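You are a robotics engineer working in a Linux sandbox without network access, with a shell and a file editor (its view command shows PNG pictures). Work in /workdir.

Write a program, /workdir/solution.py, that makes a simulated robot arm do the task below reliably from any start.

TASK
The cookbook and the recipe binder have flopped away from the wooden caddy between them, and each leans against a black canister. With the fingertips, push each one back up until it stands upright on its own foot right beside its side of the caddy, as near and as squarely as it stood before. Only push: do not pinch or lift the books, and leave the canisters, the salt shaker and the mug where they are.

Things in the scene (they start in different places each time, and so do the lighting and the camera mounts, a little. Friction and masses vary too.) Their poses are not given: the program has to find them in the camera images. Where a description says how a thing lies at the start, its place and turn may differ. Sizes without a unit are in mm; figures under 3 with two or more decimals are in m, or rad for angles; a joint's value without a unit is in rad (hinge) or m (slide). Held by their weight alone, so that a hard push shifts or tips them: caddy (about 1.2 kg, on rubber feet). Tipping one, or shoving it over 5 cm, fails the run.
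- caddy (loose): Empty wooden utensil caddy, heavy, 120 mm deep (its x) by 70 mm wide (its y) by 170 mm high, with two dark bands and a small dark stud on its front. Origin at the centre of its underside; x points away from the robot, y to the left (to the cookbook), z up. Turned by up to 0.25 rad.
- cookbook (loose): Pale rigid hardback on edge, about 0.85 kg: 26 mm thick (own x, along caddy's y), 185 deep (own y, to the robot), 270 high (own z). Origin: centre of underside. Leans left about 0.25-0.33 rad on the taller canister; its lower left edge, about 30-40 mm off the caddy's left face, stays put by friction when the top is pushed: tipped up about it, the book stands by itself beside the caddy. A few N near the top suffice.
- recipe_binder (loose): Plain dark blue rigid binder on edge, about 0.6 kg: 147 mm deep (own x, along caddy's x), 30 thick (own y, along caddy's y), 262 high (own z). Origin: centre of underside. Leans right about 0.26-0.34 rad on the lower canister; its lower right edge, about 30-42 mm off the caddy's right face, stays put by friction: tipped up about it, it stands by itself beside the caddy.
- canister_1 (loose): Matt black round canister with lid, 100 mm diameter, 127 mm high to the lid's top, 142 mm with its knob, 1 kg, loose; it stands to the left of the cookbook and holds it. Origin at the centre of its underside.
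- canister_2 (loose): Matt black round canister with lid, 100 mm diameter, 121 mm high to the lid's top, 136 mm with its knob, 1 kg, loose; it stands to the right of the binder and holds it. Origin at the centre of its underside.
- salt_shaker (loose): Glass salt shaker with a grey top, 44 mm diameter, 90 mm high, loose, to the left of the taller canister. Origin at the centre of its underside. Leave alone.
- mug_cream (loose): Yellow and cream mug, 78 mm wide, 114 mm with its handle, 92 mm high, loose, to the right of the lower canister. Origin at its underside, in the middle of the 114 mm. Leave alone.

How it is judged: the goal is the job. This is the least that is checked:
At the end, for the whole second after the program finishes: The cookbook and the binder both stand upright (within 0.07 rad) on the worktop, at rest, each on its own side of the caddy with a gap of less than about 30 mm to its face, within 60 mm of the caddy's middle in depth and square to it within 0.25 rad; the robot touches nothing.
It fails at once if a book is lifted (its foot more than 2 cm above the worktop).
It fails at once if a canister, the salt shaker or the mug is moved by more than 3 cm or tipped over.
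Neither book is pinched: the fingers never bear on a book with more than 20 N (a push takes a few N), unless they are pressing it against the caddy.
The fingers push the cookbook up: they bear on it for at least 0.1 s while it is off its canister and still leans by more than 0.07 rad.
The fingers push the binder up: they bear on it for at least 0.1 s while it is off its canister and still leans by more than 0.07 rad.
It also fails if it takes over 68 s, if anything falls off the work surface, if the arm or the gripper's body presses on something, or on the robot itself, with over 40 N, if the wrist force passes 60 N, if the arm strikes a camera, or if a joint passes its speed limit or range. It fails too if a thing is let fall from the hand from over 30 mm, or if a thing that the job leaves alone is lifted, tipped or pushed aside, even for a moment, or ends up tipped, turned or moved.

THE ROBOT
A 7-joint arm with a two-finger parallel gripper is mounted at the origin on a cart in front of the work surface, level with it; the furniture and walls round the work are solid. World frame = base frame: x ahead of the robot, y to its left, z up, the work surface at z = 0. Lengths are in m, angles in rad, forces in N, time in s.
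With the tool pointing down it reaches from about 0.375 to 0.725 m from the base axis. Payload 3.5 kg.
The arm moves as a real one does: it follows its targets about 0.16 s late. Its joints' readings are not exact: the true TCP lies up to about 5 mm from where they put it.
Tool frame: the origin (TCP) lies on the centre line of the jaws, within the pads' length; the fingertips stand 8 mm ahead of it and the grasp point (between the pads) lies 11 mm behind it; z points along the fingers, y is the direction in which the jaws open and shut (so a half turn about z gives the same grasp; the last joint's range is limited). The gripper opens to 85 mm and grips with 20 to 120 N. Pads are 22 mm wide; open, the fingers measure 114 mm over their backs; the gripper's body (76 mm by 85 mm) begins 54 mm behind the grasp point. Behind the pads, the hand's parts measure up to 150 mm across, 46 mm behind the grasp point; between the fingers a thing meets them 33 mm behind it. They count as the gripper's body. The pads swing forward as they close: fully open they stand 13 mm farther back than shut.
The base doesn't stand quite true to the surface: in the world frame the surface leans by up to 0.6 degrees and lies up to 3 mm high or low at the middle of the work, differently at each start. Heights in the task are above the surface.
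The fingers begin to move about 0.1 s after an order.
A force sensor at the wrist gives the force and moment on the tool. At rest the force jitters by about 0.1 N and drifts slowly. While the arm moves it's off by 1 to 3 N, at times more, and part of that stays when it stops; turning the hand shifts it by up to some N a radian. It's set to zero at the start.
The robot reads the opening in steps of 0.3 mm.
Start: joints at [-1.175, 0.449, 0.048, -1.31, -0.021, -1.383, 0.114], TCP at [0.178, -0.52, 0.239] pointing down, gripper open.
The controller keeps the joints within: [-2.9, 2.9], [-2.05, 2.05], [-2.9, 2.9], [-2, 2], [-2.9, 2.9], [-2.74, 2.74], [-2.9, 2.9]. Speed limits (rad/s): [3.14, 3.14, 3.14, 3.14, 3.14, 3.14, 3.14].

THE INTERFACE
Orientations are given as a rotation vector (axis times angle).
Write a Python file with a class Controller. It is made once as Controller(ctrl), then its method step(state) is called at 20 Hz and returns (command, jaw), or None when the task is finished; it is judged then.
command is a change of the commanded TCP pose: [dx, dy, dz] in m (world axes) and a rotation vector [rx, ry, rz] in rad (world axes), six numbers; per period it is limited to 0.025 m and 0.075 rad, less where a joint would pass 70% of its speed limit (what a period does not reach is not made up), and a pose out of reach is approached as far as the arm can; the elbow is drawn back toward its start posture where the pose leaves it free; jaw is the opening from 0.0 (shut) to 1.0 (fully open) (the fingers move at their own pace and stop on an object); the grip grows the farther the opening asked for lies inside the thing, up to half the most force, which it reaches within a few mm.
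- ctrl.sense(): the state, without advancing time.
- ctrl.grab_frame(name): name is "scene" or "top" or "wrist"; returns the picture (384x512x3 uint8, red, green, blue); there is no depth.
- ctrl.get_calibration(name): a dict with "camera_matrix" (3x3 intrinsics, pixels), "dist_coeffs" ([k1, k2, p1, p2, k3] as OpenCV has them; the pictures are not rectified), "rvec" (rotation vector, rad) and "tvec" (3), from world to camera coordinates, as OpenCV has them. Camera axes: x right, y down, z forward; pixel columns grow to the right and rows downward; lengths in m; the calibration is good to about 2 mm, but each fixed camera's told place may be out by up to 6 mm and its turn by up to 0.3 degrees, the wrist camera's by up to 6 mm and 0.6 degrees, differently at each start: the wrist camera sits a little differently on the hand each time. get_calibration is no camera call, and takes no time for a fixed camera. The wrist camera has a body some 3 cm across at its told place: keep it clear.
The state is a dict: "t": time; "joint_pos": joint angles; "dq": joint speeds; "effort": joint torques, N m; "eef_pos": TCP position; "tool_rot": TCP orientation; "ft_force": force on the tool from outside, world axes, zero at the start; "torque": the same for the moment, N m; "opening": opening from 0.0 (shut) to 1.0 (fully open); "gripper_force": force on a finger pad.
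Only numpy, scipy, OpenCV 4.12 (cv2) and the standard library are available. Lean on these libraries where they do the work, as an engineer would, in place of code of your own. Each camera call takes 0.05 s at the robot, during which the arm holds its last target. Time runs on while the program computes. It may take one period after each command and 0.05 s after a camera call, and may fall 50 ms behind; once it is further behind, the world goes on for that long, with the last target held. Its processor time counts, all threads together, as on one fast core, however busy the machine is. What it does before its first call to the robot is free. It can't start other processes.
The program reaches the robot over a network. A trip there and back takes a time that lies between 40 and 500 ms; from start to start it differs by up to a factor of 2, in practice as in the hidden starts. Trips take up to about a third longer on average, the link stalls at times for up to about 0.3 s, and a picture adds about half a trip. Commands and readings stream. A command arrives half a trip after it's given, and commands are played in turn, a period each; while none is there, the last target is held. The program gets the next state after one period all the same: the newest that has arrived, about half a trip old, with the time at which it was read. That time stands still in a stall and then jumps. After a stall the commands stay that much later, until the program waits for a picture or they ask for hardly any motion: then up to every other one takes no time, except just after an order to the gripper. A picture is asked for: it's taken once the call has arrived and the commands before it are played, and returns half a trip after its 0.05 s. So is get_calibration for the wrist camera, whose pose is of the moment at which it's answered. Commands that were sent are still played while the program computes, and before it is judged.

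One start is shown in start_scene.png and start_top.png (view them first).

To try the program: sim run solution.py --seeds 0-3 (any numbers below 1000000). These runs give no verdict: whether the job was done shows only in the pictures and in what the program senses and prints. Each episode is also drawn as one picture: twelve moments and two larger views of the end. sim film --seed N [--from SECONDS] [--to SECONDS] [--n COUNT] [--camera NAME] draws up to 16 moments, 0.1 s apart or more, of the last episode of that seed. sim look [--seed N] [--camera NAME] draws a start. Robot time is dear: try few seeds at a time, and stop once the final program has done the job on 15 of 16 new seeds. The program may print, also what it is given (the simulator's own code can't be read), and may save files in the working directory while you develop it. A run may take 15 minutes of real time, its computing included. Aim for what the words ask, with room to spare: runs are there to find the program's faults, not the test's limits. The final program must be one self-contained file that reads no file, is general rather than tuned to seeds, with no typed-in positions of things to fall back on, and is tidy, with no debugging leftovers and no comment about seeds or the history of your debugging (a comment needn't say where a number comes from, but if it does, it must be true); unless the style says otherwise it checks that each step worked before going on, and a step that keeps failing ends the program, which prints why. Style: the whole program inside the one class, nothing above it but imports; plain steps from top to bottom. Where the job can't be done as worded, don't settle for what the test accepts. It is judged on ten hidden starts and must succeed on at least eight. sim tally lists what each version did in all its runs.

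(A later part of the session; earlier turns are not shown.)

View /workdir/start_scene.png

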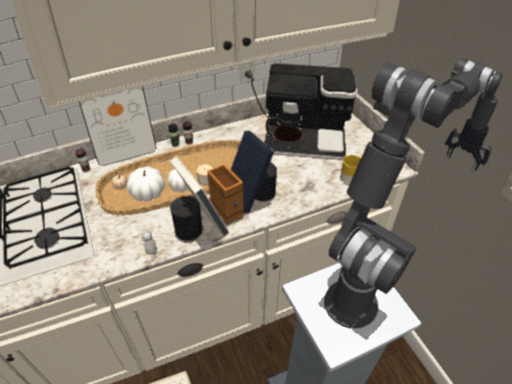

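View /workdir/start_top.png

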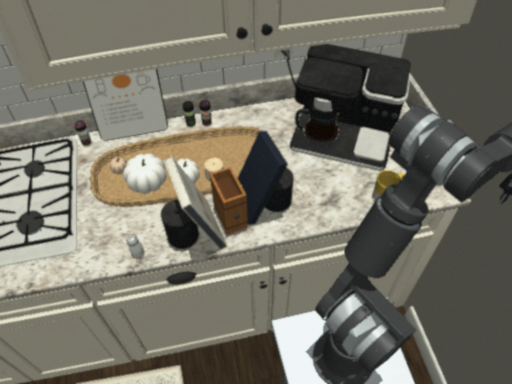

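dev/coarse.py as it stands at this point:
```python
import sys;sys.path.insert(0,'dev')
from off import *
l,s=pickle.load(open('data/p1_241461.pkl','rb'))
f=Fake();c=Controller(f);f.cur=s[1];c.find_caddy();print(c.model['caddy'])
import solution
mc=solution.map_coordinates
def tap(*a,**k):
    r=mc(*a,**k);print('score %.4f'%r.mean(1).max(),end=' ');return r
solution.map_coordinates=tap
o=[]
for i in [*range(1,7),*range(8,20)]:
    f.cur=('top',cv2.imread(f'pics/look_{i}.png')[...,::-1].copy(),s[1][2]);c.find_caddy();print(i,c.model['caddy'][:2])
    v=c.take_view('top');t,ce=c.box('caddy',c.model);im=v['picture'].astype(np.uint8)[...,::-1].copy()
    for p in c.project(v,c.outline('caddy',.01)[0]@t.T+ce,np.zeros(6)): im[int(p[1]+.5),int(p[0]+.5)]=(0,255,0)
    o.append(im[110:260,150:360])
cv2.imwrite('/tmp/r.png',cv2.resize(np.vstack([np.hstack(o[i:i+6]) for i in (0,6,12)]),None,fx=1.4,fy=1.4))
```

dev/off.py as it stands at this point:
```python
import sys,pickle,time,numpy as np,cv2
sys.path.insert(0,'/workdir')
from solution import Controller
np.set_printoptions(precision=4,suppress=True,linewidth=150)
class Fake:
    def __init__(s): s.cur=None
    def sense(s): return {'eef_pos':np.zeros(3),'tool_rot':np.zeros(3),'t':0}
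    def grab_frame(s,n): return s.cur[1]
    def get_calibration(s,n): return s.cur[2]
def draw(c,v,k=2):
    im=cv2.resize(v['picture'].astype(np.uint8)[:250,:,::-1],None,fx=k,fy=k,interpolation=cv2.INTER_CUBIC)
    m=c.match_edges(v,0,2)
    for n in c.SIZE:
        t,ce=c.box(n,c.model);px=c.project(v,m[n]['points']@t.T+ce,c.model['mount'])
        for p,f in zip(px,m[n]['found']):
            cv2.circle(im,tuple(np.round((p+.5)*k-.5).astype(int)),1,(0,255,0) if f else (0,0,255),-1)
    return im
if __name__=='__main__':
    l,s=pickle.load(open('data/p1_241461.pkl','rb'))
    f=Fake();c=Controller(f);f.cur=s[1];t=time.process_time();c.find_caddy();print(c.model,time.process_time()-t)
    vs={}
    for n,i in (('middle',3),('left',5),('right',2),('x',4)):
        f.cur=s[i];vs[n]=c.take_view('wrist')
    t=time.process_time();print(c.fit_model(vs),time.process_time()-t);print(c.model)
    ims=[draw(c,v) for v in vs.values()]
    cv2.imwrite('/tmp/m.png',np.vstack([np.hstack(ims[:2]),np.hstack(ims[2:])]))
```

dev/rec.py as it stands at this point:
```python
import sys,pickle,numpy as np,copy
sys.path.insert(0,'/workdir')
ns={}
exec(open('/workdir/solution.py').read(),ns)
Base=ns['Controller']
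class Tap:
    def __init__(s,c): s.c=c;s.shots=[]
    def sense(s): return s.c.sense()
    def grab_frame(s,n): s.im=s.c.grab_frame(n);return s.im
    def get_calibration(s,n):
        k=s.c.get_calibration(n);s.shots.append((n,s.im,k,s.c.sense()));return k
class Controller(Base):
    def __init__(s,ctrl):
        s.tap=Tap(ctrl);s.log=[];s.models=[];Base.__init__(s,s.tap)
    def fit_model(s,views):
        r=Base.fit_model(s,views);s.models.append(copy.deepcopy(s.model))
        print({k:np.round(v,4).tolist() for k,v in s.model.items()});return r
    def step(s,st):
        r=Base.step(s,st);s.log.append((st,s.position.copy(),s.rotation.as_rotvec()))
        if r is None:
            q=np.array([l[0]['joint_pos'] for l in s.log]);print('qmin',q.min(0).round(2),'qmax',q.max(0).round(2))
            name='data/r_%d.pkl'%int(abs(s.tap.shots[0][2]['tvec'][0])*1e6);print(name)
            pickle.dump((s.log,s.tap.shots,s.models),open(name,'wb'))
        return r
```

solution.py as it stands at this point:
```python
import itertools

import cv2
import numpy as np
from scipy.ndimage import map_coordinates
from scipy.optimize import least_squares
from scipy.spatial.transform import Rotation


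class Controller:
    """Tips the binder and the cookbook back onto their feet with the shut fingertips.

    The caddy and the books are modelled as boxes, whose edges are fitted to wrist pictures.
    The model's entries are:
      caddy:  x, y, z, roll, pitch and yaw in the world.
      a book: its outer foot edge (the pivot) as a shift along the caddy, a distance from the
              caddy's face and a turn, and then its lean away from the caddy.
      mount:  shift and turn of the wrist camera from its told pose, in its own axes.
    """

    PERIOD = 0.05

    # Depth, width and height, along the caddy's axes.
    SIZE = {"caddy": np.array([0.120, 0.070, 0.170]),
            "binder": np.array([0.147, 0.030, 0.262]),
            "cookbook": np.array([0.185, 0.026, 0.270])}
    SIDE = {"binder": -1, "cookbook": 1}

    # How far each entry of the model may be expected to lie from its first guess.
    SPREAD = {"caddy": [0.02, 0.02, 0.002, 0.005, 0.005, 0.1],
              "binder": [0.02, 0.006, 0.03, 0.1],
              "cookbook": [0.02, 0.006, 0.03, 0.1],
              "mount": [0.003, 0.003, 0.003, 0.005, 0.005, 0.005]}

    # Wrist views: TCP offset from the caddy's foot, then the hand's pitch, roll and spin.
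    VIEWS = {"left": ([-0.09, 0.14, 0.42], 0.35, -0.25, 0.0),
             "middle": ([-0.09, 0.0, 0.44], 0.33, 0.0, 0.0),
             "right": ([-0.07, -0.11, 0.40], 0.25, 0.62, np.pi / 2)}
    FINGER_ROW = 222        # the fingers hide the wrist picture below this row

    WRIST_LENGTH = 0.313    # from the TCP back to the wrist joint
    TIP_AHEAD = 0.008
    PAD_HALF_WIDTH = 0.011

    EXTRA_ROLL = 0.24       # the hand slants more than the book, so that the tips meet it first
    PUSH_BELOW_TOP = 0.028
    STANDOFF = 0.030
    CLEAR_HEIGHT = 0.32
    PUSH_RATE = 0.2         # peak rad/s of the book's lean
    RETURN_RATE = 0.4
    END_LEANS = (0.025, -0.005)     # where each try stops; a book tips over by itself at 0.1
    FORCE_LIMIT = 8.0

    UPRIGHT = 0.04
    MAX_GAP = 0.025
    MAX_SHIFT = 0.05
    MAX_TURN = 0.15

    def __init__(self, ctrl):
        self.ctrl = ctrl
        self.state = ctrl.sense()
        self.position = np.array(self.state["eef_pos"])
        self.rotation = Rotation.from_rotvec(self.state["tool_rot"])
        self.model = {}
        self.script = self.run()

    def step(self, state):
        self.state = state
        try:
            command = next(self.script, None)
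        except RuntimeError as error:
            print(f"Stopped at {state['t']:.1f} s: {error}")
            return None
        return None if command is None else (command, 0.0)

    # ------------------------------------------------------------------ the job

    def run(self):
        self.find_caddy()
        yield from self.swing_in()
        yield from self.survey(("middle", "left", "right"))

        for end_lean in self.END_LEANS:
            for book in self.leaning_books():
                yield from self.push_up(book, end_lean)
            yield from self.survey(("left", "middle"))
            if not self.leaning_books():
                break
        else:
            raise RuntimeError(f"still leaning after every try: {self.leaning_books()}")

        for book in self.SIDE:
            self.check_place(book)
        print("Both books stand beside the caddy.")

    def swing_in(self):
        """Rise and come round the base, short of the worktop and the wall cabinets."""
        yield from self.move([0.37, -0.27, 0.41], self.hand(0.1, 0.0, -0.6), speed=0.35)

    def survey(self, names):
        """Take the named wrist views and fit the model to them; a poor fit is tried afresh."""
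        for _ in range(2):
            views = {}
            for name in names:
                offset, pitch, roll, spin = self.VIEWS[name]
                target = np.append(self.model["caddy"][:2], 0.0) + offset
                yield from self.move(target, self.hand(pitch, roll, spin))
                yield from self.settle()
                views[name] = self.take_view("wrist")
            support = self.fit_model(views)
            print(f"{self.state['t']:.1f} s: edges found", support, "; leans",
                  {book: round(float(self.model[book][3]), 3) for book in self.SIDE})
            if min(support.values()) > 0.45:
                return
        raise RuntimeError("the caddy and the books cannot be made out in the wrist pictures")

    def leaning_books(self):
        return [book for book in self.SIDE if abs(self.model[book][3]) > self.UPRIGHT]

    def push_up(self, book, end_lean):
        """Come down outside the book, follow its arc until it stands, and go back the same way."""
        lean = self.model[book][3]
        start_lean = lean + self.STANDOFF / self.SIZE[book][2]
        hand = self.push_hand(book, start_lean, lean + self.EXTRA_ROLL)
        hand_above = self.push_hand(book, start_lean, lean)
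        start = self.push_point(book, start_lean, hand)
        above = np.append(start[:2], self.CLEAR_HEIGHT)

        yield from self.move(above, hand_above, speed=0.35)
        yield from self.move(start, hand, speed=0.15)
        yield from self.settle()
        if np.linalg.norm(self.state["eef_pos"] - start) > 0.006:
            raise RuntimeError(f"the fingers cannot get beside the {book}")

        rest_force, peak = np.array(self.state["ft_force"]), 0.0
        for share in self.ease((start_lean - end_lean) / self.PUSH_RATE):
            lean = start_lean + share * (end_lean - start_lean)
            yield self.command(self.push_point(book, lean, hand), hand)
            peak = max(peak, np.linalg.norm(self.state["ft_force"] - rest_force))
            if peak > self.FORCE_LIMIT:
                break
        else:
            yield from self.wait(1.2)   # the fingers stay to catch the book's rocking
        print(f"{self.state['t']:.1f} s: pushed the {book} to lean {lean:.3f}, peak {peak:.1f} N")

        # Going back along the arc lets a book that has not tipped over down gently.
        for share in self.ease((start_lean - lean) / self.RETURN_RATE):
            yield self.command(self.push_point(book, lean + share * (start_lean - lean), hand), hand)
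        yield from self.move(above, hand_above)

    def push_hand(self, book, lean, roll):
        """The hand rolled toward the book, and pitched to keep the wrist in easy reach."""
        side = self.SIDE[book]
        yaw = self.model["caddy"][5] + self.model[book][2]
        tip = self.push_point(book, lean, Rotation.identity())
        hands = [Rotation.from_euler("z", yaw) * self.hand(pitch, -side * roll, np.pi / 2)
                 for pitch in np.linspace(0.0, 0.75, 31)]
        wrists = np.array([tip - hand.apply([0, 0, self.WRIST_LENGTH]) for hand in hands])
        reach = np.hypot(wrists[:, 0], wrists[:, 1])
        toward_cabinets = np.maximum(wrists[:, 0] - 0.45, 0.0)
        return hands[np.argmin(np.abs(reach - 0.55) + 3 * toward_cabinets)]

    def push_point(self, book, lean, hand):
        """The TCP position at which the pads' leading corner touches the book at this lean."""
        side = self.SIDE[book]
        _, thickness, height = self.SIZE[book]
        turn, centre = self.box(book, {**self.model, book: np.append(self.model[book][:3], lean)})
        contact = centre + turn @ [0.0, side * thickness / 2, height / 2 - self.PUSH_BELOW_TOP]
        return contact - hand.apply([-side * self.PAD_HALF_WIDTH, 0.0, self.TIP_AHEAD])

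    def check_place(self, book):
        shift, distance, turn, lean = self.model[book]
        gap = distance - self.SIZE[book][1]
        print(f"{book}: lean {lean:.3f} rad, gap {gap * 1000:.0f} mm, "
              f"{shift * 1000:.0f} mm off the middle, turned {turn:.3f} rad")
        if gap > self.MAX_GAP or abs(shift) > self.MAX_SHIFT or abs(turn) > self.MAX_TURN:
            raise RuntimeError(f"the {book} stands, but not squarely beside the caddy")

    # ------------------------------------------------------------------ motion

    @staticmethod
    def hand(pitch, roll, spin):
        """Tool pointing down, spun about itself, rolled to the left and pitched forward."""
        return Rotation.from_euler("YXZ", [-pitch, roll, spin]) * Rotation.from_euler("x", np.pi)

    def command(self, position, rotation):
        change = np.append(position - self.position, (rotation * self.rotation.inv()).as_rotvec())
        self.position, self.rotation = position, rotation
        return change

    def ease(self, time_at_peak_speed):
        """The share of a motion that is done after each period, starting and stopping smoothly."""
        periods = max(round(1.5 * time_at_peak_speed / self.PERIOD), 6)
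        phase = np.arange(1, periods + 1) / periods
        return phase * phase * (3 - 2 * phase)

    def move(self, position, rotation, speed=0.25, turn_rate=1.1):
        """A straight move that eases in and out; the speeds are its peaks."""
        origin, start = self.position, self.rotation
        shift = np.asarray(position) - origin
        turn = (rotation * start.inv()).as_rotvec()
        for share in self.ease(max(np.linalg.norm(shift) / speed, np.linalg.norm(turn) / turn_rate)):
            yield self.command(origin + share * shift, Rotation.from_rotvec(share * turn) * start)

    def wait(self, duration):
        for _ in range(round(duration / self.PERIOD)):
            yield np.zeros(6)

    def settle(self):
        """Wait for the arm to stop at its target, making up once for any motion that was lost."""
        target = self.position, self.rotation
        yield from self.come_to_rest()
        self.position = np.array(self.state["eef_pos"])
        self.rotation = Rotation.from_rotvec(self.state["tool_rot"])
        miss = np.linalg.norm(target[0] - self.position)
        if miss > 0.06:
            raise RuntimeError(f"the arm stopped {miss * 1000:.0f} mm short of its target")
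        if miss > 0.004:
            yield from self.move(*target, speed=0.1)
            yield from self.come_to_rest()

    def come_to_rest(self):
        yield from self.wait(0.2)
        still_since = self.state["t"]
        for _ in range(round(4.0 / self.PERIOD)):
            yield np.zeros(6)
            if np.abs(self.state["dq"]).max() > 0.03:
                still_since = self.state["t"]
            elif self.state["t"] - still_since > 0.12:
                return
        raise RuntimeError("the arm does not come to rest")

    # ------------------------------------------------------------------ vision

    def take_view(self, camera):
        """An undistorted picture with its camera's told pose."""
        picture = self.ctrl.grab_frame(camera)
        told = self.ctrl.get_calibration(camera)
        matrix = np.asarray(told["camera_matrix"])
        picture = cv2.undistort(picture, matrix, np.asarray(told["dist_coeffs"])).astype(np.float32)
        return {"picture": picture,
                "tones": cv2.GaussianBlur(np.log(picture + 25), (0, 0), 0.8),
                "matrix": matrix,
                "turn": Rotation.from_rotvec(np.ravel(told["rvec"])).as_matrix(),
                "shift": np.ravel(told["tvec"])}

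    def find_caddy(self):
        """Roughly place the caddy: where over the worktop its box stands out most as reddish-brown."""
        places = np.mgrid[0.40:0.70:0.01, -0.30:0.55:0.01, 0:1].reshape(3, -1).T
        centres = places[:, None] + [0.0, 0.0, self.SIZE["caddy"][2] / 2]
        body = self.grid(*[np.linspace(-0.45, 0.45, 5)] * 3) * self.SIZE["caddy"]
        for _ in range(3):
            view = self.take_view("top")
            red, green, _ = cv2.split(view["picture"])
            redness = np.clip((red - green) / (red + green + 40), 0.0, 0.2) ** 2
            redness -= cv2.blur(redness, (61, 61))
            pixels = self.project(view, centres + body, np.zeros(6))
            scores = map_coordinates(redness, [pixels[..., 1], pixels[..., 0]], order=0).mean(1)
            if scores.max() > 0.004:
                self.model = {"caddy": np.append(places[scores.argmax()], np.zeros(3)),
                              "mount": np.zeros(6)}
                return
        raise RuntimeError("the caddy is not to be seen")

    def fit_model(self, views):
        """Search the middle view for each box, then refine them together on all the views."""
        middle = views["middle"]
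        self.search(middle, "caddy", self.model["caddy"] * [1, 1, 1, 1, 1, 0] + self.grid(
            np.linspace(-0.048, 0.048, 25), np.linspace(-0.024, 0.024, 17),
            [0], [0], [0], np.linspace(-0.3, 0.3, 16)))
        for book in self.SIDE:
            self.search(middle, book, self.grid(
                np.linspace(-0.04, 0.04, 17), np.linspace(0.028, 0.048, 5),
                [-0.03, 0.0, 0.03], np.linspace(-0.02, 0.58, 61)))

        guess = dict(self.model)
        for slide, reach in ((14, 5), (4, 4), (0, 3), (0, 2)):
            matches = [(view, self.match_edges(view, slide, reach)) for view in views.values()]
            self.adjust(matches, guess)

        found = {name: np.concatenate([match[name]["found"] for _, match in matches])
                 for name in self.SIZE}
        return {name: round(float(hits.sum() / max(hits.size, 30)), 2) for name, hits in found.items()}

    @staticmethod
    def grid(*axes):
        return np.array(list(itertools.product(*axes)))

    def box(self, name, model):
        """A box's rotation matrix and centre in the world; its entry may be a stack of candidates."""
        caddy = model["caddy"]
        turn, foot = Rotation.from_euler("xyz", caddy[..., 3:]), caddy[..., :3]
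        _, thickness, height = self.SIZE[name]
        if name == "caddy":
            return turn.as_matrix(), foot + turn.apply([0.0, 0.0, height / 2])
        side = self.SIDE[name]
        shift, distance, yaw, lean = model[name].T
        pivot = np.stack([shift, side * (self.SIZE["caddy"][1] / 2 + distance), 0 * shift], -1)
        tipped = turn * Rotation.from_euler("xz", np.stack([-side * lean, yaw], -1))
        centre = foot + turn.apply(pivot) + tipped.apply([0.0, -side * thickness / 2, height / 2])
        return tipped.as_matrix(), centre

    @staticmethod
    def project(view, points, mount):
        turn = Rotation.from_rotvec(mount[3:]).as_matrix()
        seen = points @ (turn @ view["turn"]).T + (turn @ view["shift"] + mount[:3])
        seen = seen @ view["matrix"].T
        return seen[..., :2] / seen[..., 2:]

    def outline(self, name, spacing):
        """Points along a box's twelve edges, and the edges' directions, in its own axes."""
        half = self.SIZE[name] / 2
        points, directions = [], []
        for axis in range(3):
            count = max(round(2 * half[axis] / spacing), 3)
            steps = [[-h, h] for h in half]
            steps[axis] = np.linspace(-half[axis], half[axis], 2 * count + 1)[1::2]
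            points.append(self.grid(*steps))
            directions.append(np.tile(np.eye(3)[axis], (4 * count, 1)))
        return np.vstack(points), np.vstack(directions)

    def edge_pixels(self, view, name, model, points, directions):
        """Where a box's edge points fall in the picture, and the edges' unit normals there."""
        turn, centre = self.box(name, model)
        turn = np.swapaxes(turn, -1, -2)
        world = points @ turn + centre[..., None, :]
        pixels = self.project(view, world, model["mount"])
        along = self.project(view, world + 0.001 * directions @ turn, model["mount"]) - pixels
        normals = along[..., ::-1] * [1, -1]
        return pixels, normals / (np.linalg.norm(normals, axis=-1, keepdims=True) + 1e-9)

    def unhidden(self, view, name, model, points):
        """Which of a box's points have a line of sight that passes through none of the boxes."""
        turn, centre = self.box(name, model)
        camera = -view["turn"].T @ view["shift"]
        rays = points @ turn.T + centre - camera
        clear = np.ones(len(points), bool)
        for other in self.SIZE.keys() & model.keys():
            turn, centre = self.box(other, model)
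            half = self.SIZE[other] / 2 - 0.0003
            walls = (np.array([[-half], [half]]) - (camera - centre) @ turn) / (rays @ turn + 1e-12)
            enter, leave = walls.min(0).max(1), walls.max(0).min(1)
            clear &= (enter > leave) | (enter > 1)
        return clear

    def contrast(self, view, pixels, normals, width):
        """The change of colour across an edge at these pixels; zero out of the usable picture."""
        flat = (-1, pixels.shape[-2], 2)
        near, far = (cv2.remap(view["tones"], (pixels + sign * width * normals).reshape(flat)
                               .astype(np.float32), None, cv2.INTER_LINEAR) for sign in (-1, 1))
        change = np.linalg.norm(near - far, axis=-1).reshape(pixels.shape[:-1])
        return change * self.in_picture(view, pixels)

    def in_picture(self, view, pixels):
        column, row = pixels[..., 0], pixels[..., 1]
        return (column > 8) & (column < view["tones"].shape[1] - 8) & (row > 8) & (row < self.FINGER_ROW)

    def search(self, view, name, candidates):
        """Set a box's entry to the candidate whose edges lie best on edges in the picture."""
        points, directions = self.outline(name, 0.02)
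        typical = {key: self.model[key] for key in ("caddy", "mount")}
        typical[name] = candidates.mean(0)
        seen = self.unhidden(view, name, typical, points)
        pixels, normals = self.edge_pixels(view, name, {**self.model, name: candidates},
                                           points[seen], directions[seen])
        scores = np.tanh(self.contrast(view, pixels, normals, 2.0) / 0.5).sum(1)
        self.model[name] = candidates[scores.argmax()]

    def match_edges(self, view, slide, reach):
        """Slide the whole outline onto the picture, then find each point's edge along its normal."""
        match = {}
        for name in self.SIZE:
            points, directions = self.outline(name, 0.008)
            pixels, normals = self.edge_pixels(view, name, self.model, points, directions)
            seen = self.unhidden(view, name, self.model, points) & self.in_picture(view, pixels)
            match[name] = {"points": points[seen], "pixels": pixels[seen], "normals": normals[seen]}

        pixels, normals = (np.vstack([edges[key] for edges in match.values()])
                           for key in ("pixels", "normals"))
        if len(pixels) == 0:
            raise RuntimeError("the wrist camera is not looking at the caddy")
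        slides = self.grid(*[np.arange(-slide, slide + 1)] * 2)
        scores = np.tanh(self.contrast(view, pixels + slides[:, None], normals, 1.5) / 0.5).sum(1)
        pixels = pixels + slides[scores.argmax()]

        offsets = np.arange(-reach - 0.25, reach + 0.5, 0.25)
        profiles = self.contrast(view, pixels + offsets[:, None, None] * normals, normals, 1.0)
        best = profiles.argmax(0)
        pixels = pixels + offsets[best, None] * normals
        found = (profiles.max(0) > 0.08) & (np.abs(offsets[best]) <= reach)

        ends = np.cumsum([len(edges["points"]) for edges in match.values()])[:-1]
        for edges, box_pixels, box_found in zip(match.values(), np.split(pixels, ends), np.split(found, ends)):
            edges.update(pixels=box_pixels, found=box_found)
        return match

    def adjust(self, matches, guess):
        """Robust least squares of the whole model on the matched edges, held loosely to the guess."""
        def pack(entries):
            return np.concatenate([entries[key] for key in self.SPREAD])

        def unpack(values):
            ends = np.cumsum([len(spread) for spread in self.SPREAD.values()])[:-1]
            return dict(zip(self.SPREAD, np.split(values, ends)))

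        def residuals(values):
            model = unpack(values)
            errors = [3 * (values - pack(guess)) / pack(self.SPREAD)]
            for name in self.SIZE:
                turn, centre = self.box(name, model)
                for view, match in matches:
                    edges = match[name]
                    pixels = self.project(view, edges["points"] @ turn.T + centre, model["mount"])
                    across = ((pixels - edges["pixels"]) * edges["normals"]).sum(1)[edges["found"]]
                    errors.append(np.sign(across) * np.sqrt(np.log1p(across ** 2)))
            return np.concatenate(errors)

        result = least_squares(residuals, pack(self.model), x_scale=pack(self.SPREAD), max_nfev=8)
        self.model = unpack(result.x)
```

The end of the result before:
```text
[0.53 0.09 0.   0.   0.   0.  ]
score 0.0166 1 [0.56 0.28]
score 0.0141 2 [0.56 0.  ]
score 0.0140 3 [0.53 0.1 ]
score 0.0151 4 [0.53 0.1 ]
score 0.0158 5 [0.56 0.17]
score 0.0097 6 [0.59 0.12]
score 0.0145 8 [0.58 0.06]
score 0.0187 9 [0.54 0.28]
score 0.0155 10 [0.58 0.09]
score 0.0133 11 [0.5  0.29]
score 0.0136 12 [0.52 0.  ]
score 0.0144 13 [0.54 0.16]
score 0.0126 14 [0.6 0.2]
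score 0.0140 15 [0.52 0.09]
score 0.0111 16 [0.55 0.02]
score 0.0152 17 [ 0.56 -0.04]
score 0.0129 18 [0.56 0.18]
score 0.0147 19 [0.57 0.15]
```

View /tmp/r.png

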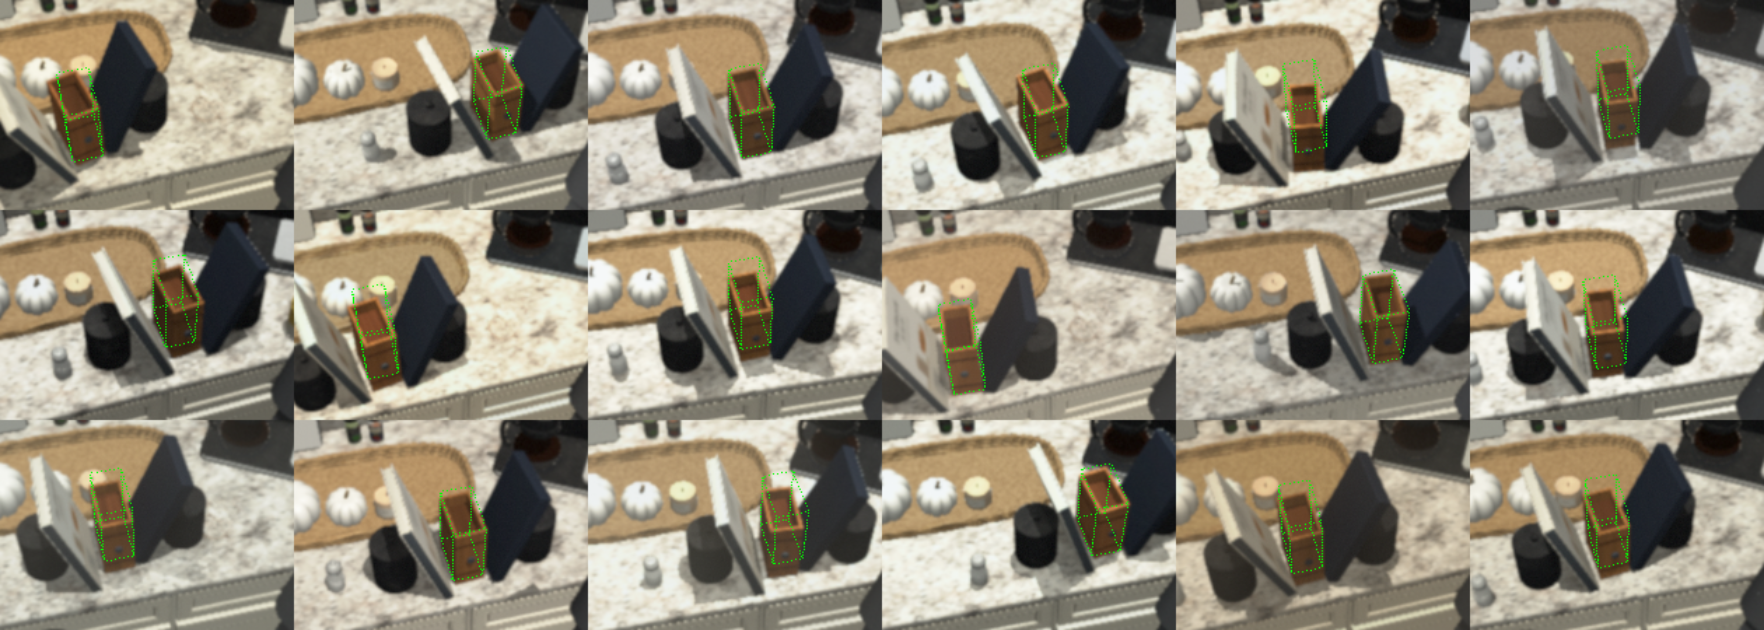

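```bash
cd /workdir; python3 - <<'E'
s=open('solution.py').read()
def rep(a,b):
    global s
    assert s.count(a)==1,a
    s=s.replace(a,b)
rep('''                              "mount": np.zeros(6)}
                return
''','''                              "mount": np.zeros(6)}
                self.search_caddy(view, 0.08, 0.007)
                return
''')
rep('''        self.search(middle, "caddy", self.model["caddy"] * [1, 1, 1, 1, 1, 0] + self.grid(
            np.linspace(-0.048, 0.048, 25), np.linspace(-0.024, 0.024, 17),
            [0], [0], [0], np.linspace(-0.3, 0.3, 16)))
''','''        self.search_caddy(middle, 0.036, 0.003)
''')
rep('''    @staticmethod
    def grid(''','''    def search_caddy(self, view, reach, step):
        shifts = self.grid(np.arange(-reach, reach, step), np.arange(-reach, reach, step) * 0.7,
                           [0], [0], [0], np.linspace(-0.32, 0.32, 13))
        self.search(view, "caddy", self.model["caddy"] * [1, 1, 1, 1, 1, 0] + shifts)

    @staticmethod
    def grid(''')
rep('''                "matrix": matrix,
''','''                "last_row": self.FINGER_ROW if camera == "wrist" else len(picture) - 8,
                "matrix": matrix,
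''')
rep('(row < self.FINGER_ROW)','(row < view["last_row"])')
rep('''    def in_picture(self, view''','''    @staticmethod
    def in_picture(view''')
open('solution.py','w').write(s)
E
python3 dev/coarse.py;  OMP_NUM_THREADS=1 python3 dev/off.py
```

View /tmp/r.png

```text
[0.52   0.0879 0.     0.     0.     0.    ]
score 0.0166 1 [0.55   0.2926]
score 0.0141 2 [0.557  0.0028]
score 0.0140 3 [0.52   0.1028]
score 0.0151 4 [0.52   0.1077]
score 0.0158 5 [0.494  0.1777]
score 0.0097 6 [0.552  0.1326]
score 0.0145 8 [0.549  0.0628]
score 0.0187 9 [0.509  0.2877]
score 0.0155 10 [0.542  0.1026]
score 0.0133 11 [0.49   0.2928]
score 0.0136 12 [0.51   0.0077]
score 0.0144 13 [0.509  0.1726]
score 0.0126 14 [0.562  0.2077]
score 0.0140 15 [0.503  0.0928]
score 0.0111 16 [0.512  0.0375]
score 0.0152 17 [ 0.55   -0.0372]
score 0.0129 18 [0.522  0.1877]
score 0.0147 19 [0.532  0.1577]
{'caddy': array([0.52  , 0.0879, 0.    , 0.    , 0.    , 0.    ]), 'mount': array([0., 0., 0., 0., 0., 0.])} 0.09685714499999998
{'caddy': 0.89, 'binder': 0.95, 'cookbook': 0.8} 0.7703132450000001
{'caddy': array([ 0.5166,  0.0856, -0.001 ,  0.0042,  0.0001,  0.025 ]), 'binder': array([-0.0047,  0.0308, -0.0247,  0.4354]), 'cookbook': array([-0.0035,  0.0335,  0.0127,  0.3231]), 'mount': array([-0.0014,  0.    ,  0.0008, -0.0008, -0.0108,  0.0042])}
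```

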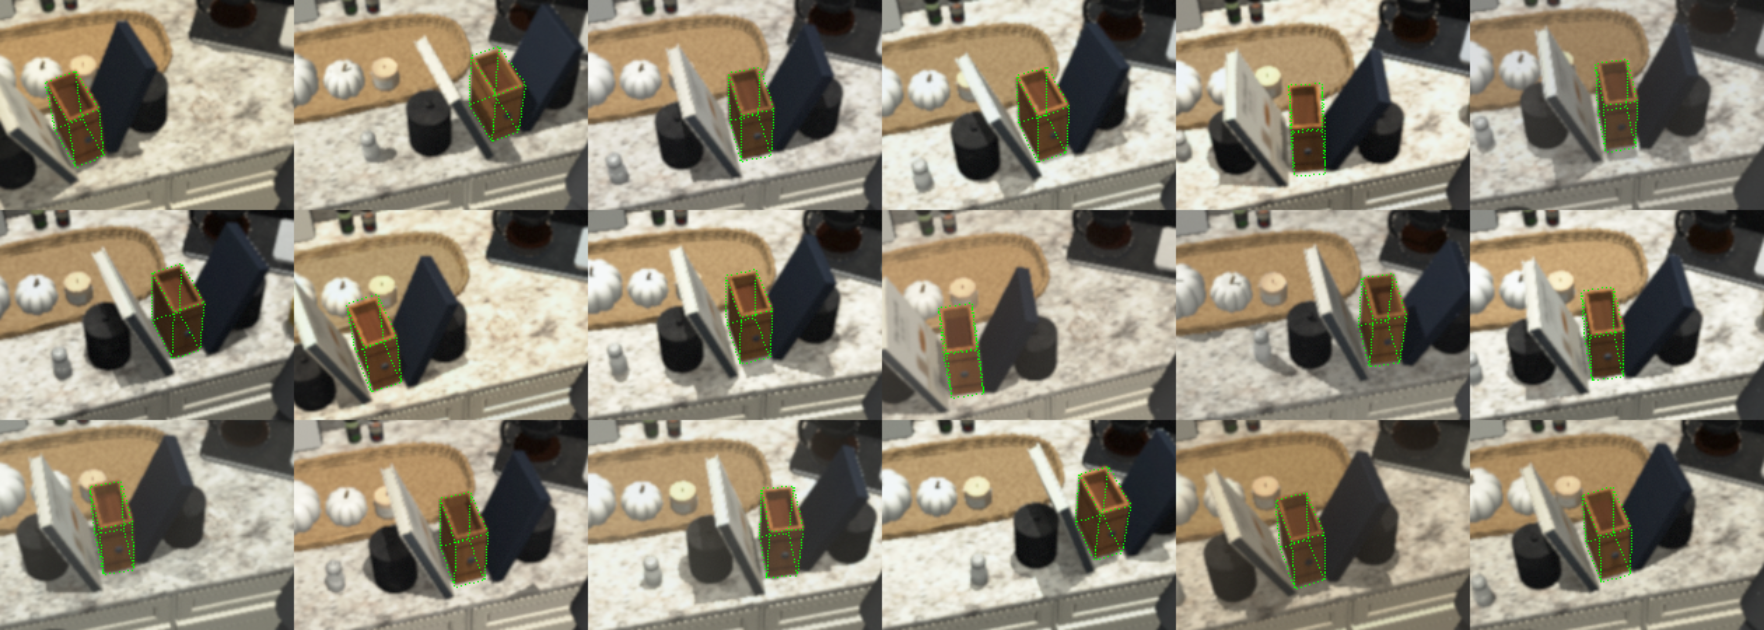

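```bash
cd /workdir; sim run dev/rec.py --seeds 0; sim run dev/rec.py --seeds 10
```

```text
seed 0: ran (9.77 s, 0.14 s of it while the program computed)
  peaks (forces smoothed over 0.04 s; joint_speed as a share of its limit): {'wrist_N': 1.14, 'joint_speed': 0.15}
  printed:
    Stopped at 8.3 s: the arm does not come to rest
    qmin [-1.17 -0.16  0.05 -1.53 -0.13 -1.66  0.07] qmax [ 0.35  0.45  0.41 -1.29  0.04 -1.38  0.42]
    data/r_241461.pkl
seed 0 drawn, picture: /workdir/pics/film_3_0.png
1 run
seed 10: ran (10.72 s, 0.13 s of it while the program computed)
  peaks (forces smoothed over 0.04 s; joint_speed as a share of its limit): {'wrist_N': 0.98, 'joint_speed': 0.16}
  printed:
    Stopped at 9.3 s: the arm does not come to rest
    qmin [-1.18 -0.19  0.05 -1.56 -0.26 -1.66  0.07] qmax [ 0.75  0.45  0.57 -1.28  0.04 -1.38  0.86]
    data/r_233365.pkl
seed 10 drawn, picture: /workdir/pics/film_4_10.png
1 run
```

```bash
cd /workdir; python3 -c "
import pickle,numpy as np
np.set_printoptions(precision=4,suppress=True,linewidth=170)
l,s,m=pickle.load(open('data/r_241461.pkl','rb'))
for x in l[-100:-50]: print(round(x[0]['t'],2),x[0]['dq'],(x[0]['eef_pos']-x[1])*1000,x[0]['joint_pos'][:3])
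print(l[-1][0]['dq'])
"
```

```text
3.35 [ 0.4657 -0.1801  0.1806 -0.1461 -0.0477  0.1407  0.2059] [-18.0285 -85.5213  -6.2873] [-0.4007 -0.1164  0.2932]
3.4 [ 0.4736 -0.1609  0.1875 -0.1322 -0.0578  0.1372  0.216 ] [-17.6624 -83.279   -6.1495] [-0.3772 -0.1249  0.3024]
3.45 [ 0.4383 -0.14    0.2331 -0.1119 -0.0712  0.1381  0.2211] [-17.1877 -80.4228  -5.9594] [-0.3542 -0.1325  0.3127]
3.5 [ 0.4376 -0.1188  0.2521 -0.0971 -0.0783  0.1349  0.2289] [-16.5103 -76.9347  -5.7679] [-0.3322 -0.139   0.3249]
3.55 [ 0.4293 -0.1015  0.1789 -0.0828 -0.0996  0.1275  0.229 ] [-16.0744 -73.8014  -5.5483] [-0.3102 -0.1445  0.3347]
3.6 [ 0.4316 -0.0803  0.1809 -0.068  -0.094   0.127   0.2239] [-15.6818 -70.7877  -5.2867] [-0.2887 -0.149   0.3437]
3.65 [ 0.4244 -0.0626  0.1803 -0.0548 -0.104   0.1242  0.2217] [-15.1897 -67.2399  -5.0015] [-0.2674 -0.1526  0.3528]
3.7 [ 0.4175 -0.0405  0.17   -0.0397 -0.112   0.118   0.2177] [-14.6355 -63.3148  -4.683 ] [-0.2465 -0.1552  0.3614]
3.75 [ 0.4043 -0.0261  0.1611 -0.0254 -0.1173  0.1128  0.2138] [-14.0174 -59.0189  -4.332 ] [-0.2259 -0.1569  0.3697]
3.8 [ 0.3979 -0.0097  0.148  -0.0121 -0.1226  0.105   0.209 ] [-13.3342 -54.3436  -3.9523] [-0.2059 -0.1579  0.3774]
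3.85 [ 0.3854 -0.0001  0.1356 -0.0011 -0.1257  0.1     0.1995] [-12.5849 -49.2964  -3.5366] [-0.1864 -0.158   0.3844]
3.9 [ 0.3721 -0.0019  0.1159  0.0005 -0.1273  0.0919  0.1926] [-11.8825 -43.8884  -2.9567] [-0.1675 -0.158   0.3906]
3.95 [ 0.3602  0.0045  0.0975  0.0016 -0.1283  0.0802  0.1772] [-11.3138 -38.1061  -2.3192] [-0.1491 -0.158   0.3959]
4.0 [ 0.346   0.0248  0.0818  0.0006 -0.125   0.0744  0.1664] [-10.728  -31.9786  -1.8514] [-0.1315 -0.1574  0.4003]
4.05 [ 0.3333  0.034   0.0557 -0.0002 -0.1232  0.0675  0.1517] [-10.0126 -25.5473  -1.6962] [-0.1146 -0.1559  0.4036]
4.1 [ 0.3123  0.0443  0.0309  0.0168 -0.1206  0.0596  0.1358] [ -9.256  -19.3014  -1.5828] [-0.0985 -0.1538  0.4057]
4.15 [ 0.2921  0.0453  0.0057  0.0269 -0.1116  0.0494  0.1157] [ -8.4299 -13.7948  -1.1967] [-0.0833 -0.1516  0.4066]
4.2 [ 0.2707  0.0578 -0.0018  0.0431 -0.1112  0.0416  0.103 ] [-7.4647 -9.1531 -0.6819] [-0.0693 -0.149   0.4066]
4.25 [ 0.249   0.0581 -0.042   0.0443 -0.0902  0.0329  0.0794] [-6.5243 -4.9765 -0.2944] [-0.0563 -0.1461  0.4059]
4.3 [ 0.225   0.0558 -0.0871  0.0371 -0.0823  0.0213  0.063 ] [-5.731  -2.4133 -0.0249] [-0.0446 -0.1432  0.4026]
4.35 [ 0.2041  0.0523 -0.1188  0.0333 -0.0701  0.0144  0.0478] [-5.0985 -1.0882  0.1243] [-0.0339 -0.1405  0.3972]
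4.4 [ 0.1913  0.0468 -0.1356  0.0332 -0.0581  0.0077  0.0345] [-4.6299 -0.4991  0.1968] [-0.0241 -0.1381  0.3907]
4.45 [ 0.1797  0.0422 -0.1437  0.0253 -0.0483  0.0038  0.0281] [-4.2902 -0.3178  0.2303] [-0.0149 -0.1359  0.3837]
4.5 [ 0.1749  0.0375 -0.1434  0.026  -0.0441 -0.001   0.0237] [-4.0441 -0.3291  0.2496] [-0.006  -0.1339  0.3764]
4.55 [ 0.171   0.0332 -0.1443  0.0241 -0.0418 -0.0012  0.0233] [-3.8666 -0.3988  0.2611] [ 0.0026 -0.1321  0.3691]
4.6 [ 0.1668  0.0337 -0.1436  0.0208 -0.0351 -0.0018  0.0184] [-3.7249 -0.4833  0.2774] [ 0.0111 -0.1304  0.3618]
4.65 [ 0.1658  0.0298 -0.1436  0.0209 -0.0352 -0.0019  0.0181] [-3.6133 -0.5541  0.2978] [ 0.0195 -0.1288  0.3546]
4.7 [ 0.1608  0.0303 -0.1407  0.0219 -0.0335 -0.0011  0.0187] [-3.5238 -0.6055  0.3156] [ 0.0277 -0.1273  0.3476]
4.75 [ 0.1584  0.0287 -0.1385  0.0229 -0.0339  0.0002  0.0158] [-3.451  -0.6386  0.333 ] [ 0.0358 -0.1258  0.3406]
4.8 [ 0.1566  0.0282 -0.1343  0.0222 -0.0315  0.0001  0.0188] [-3.3899 -0.6579  0.3517] [ 0.0437 -0.1244  0.3338]
4.85 [ 0.1543  0.0248 -0.1322  0.0202 -0.0323 -0.001   0.0168] [-3.3382 -0.6654  0.3719] [ 0.0515 -0.123   0.3271]
4.9 [ 0.1526  0.0261 -0.1281  0.0172 -0.0293 -0.0017  0.014 ] [-3.293  -0.6612  0.3883] [ 0.0592 -0.1217  0.3206]
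4.95 [ 0.1488  0.0221 -0.1283  0.0173 -0.0303  0.0014  0.0137] [-3.2526 -0.6549  0.4075] [ 0.0668 -0.1205  0.3141]
5.0 [ 0.1467  0.0255 -0.1261  0.0182 -0.0288 -0.0009  0.0149] [-3.2155 -0.6417  0.4236] [ 0.0742 -0.1192  0.3078]
5.05 [ 0.1426  0.0237 -0.1241  0.0191 -0.0239 -0.0011  0.0139] [-3.1824 -0.6295  0.4349] [ 0.0814 -0.118   0.3016]
5.1 [ 0.1409  0.0233 -0.1204  0.0203 -0.0255 -0.0015  0.013 ] [-3.151  -0.6162  0.4523] [ 0.0886 -0.1168  0.2954]
5.16 [ 0.1403  0.0242 -0.119   0.0186 -0.024  -0.0031  0.0145] [-3.1131 -0.6021  0.4652] [ 0.0967 -0.1155  0.2885]
5.2 [ 0.135   0.021  -0.1157  0.0161 -0.0243 -0.0104  0.0115] [-3.1232 -0.6027  0.4678] [ 0.1024 -0.1146  0.2836]
5.25 [ 0.1334  0.0233 -0.114   0.0175 -0.021  -0.0061  0.0113] [-3.1992 -0.6366  0.4407] [ 0.1091 -0.1135  0.2778]
5.3 [ 0.1309  0.0206 -0.1113  0.0176 -0.0214 -0.0065  0.0105] [-3.247  -0.6574  0.4242] [ 0.1157 -0.1124  0.2721]
5.35 [ 0.1274  0.0189 -0.1083  0.0163 -0.0213 -0.0019  0.0099] [-3.283  -0.6737  0.4131] [ 0.1222 -0.1113  0.2665]
5.4 [ 0.1239  0.0194 -0.1085  0.0153 -0.0201 -0.0034  0.0106] [-3.3144 -0.6862  0.4034] [ 0.1285 -0.1103  0.261 ]
5.45 [ 0.122   0.0205 -0.1063  0.0155 -0.0219 -0.0025  0.0115] [-3.3377 -0.6968  0.398 ] [ 0.1348 -0.1093  0.2556]
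5.5 [ 0.1192  0.0202 -0.1044  0.0141 -0.0199 -0.0027  0.008 ] [-3.3556 -0.7037  0.3907] [ 0.1409 -0.1083  0.2503]
5.55 [ 0.12    0.0184 -0.1046  0.0159 -0.0202  0.0001  0.011 ] [-3.3728 -0.7094  0.3835] [ 0.1469 -0.1074  0.2451]
5.6 [ 0.1149  0.0215 -0.1009  0.0176 -0.018  -0.0025  0.0115] [-3.3839 -0.7176  0.3824] [ 0.1527 -0.1064  0.24  ]
5.65 [ 0.1125  0.0193 -0.0963  0.0151 -0.018  -0.0003  0.0073] [-3.394  -0.7214  0.3794] [ 0.1585 -0.1055  0.235 ]
5.7 [ 0.1108  0.0202 -0.0977  0.0121 -0.0183 -0.004   0.0093] [-3.402  -0.7245  0.3752] [ 0.1642 -0.1046  0.23  ]
5.75 [ 0.1096  0.0175 -0.0953  0.0155 -0.018  -0.0013  0.01  ] [-3.4074 -0.7274  0.3732] [ 0.1697 -0.1037  0.2252]
5.8 [ 0.1081  0.0154 -0.0941  0.0143 -0.0145 -0.0028  0.0079] [-3.4144 -0.7296  0.3702] [ 0.1752 -0.1029  0.2204]
[ 0.0414  0.0049 -0.0391  0.0078 -0.0025 -0.0001  0.0027]
```

```bash
cd /workdir; python3 - <<'E'
s=open('solution.py').read()
a=s.index('    def come_to_rest');b=s.index('    # ------------------------------------------------------------------ vision')
s=s[:a]+'''    def come_to_rest(self):
        self.ctrl.get_calibration("wrist")      # answered only once every command has been played
        yield np.zeros(6)
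        anchor = self.state
        for _ in range(round(3.0 / self.PERIOD)):
            yield np.zeros(6)
            turn = (Rotation.from_rotvec(self.state["tool_rot"])
                    * Rotation.from_rotvec(anchor["tool_rot"]).inv()).magnitude()
            if np.linalg.norm(self.state["eef_pos"] - anchor["eef_pos"]) > 0.0007 or turn > 0.003:
                anchor = self.state
            elif self.state["t"] - anchor["t"] > 0.12:
                return
        raise RuntimeError("the hand does not come to rest")

'''+s[b:]
open('solution.py','w').write(s)
s=open('dev/rec.py').read()
s=s.replace("k=s.c.get_calibration(n);s.shots.append((n,s.im,k,s.c.sense()));return k","""k=s.c.get_calibration(n)
        if s.im is not None: s.shots.append((n,s.im,k,s.c.sense()))
        s.im=None;return k""")
open('dev/rec.py','w').write(s)
E
sim run dev/rec.py --seeds 0
```

```text
seed 0: ran (60.48 s, 2.13 s of it while the program computed)
  peaks (forces smoothed over 0.04 s; joint_speed as a share of its limit): {'wrist_N': 1.99, 'joint_speed': 0.75}
  printed:
    {'caddy': [0.5188, 0.0892, -0.0009, 0.0037, -0.0011, 0.0055], 'binder': [-0.0038, 0.0295, -0.0076, 0.4333], 'cookbook': [-0.0052, 0.0379, 0.0231, 0.3004], 'mount': [0.0012, 0.0014, 0.0011, -0.0018, -0.0024, 0.0016]}
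    11.2 s: edges found {'caddy': 0.88, 'binder': 0.99, 'cookbook': 0.82} ; leans {'binder': 0.433, 'cookbook': 0.3}
    20.4 s: pushed the binder to lean 0.025, peak 2.6 N
    30.6 s: pushed the cookbook to lean 0.025, peak 1.5 N
    {'caddy': [0.5192, 0.0898, -0.0016, 0.0049, -0.0007, 0.0215], 'binder': [-0.0046, 0.0301, -0.0205, 0.4384], 'cookbook': [-0.0007, 0.0373, 0.0121, -0.002], 'mount': [0.0014, 0.0016, 0.0022, -0.0029, -0.0033, 0.0026]}
    37.9 s: edges found {'caddy': 0.96, 'binder': 0.98, 'cookbook': 0.91} ; leans {'binder': 0.438, 'cookbook': -0.002}
    48.9 s: pushed the binder to lean -0.005, peak 2.7 N
    {'caddy': [0.5174, 0.0909, -0.0002, 0.0065, -0.0013, 0.0249], 'binder': [-0.0046, 0.0304, -0.0213, 0.434], 'cookbook': [-0.0034, 0.037, 0.0116, -0.0027], 'mount': [0.0019, 0.0005, 0.0024, -0.0017, -0.0043, 0.0037]}
    58.0 s: edges found {'caddy': 0.96, 'binder': 0.99, 'cookbook': 0.74} ; leans {'binder': 0.434, 'cookbook': -0.003}
    Stopped at 58.0 s: still leaning after every try: ['binder']
    qmin [-1.17 -0.16 -0.52 -1.75 -0.88 -1.68 -2.33] qmax [ 1.08  0.59  0.67 -1.2   0.75 -1.12  0.95]
    data/r_241461.pkl
seed 0 drawn, picture: /workdir/pics/film_5_0.png
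1 run
```

```bash
cd /workdir; sim film --seed 0 --from 15 --to 22.5 --n 16 --camera top; sim film --seed 0 --from 15 --to 22.5 --n 16 --camera wrist
```

View /workdir/pics/film_5_0.png

```text
picture: /workdir/pics/part_0_0.png
picture: /workdir/pics/part_1_0.png
```

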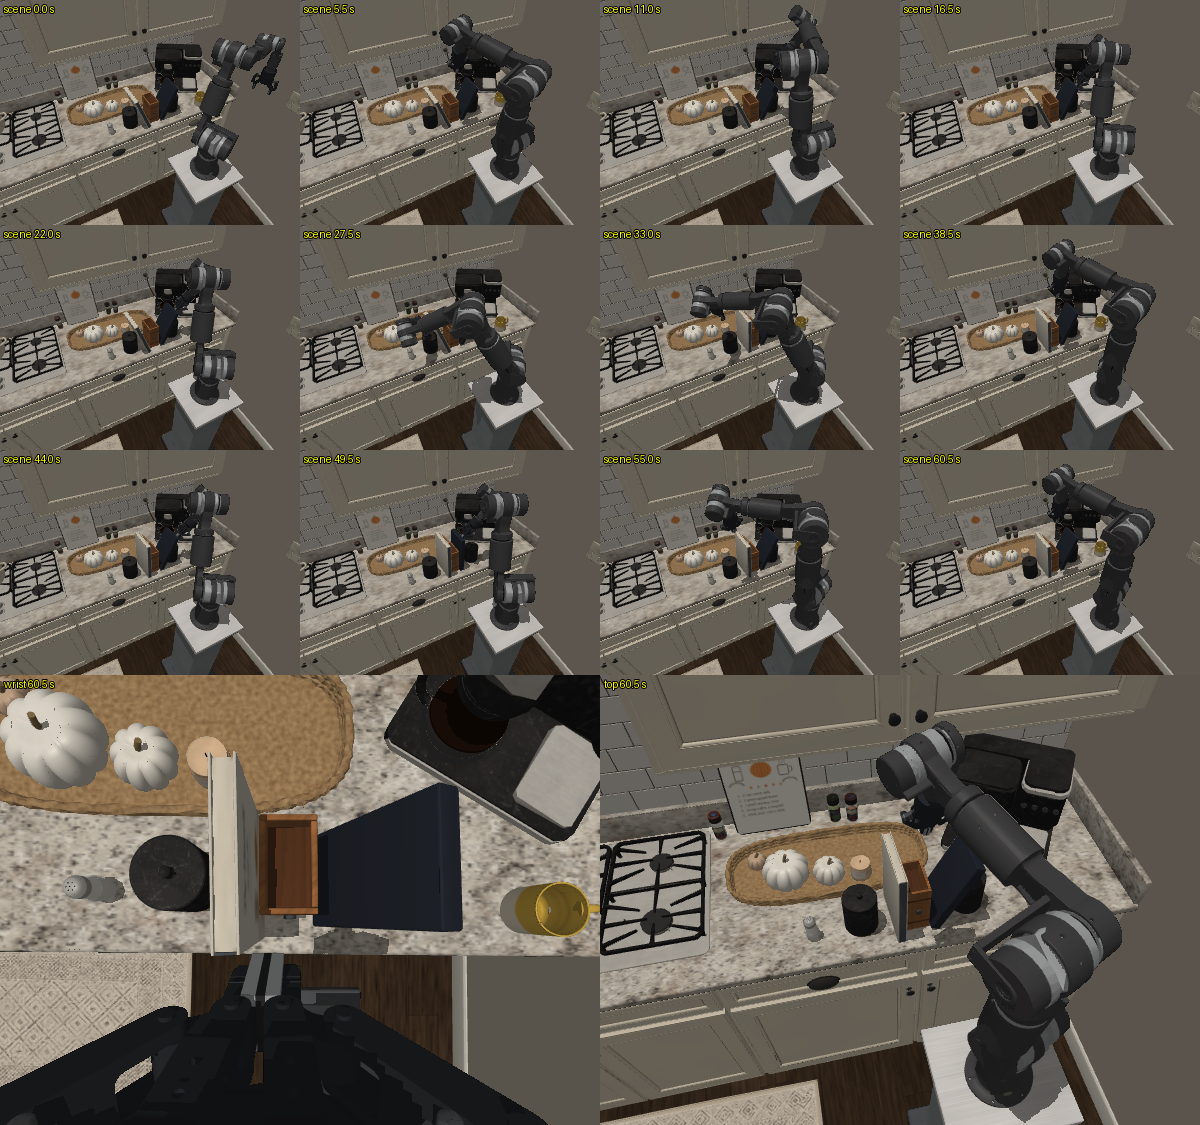

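View /workdir/pics/part_0_0.png

View /workdir/pics/part_1_0.png

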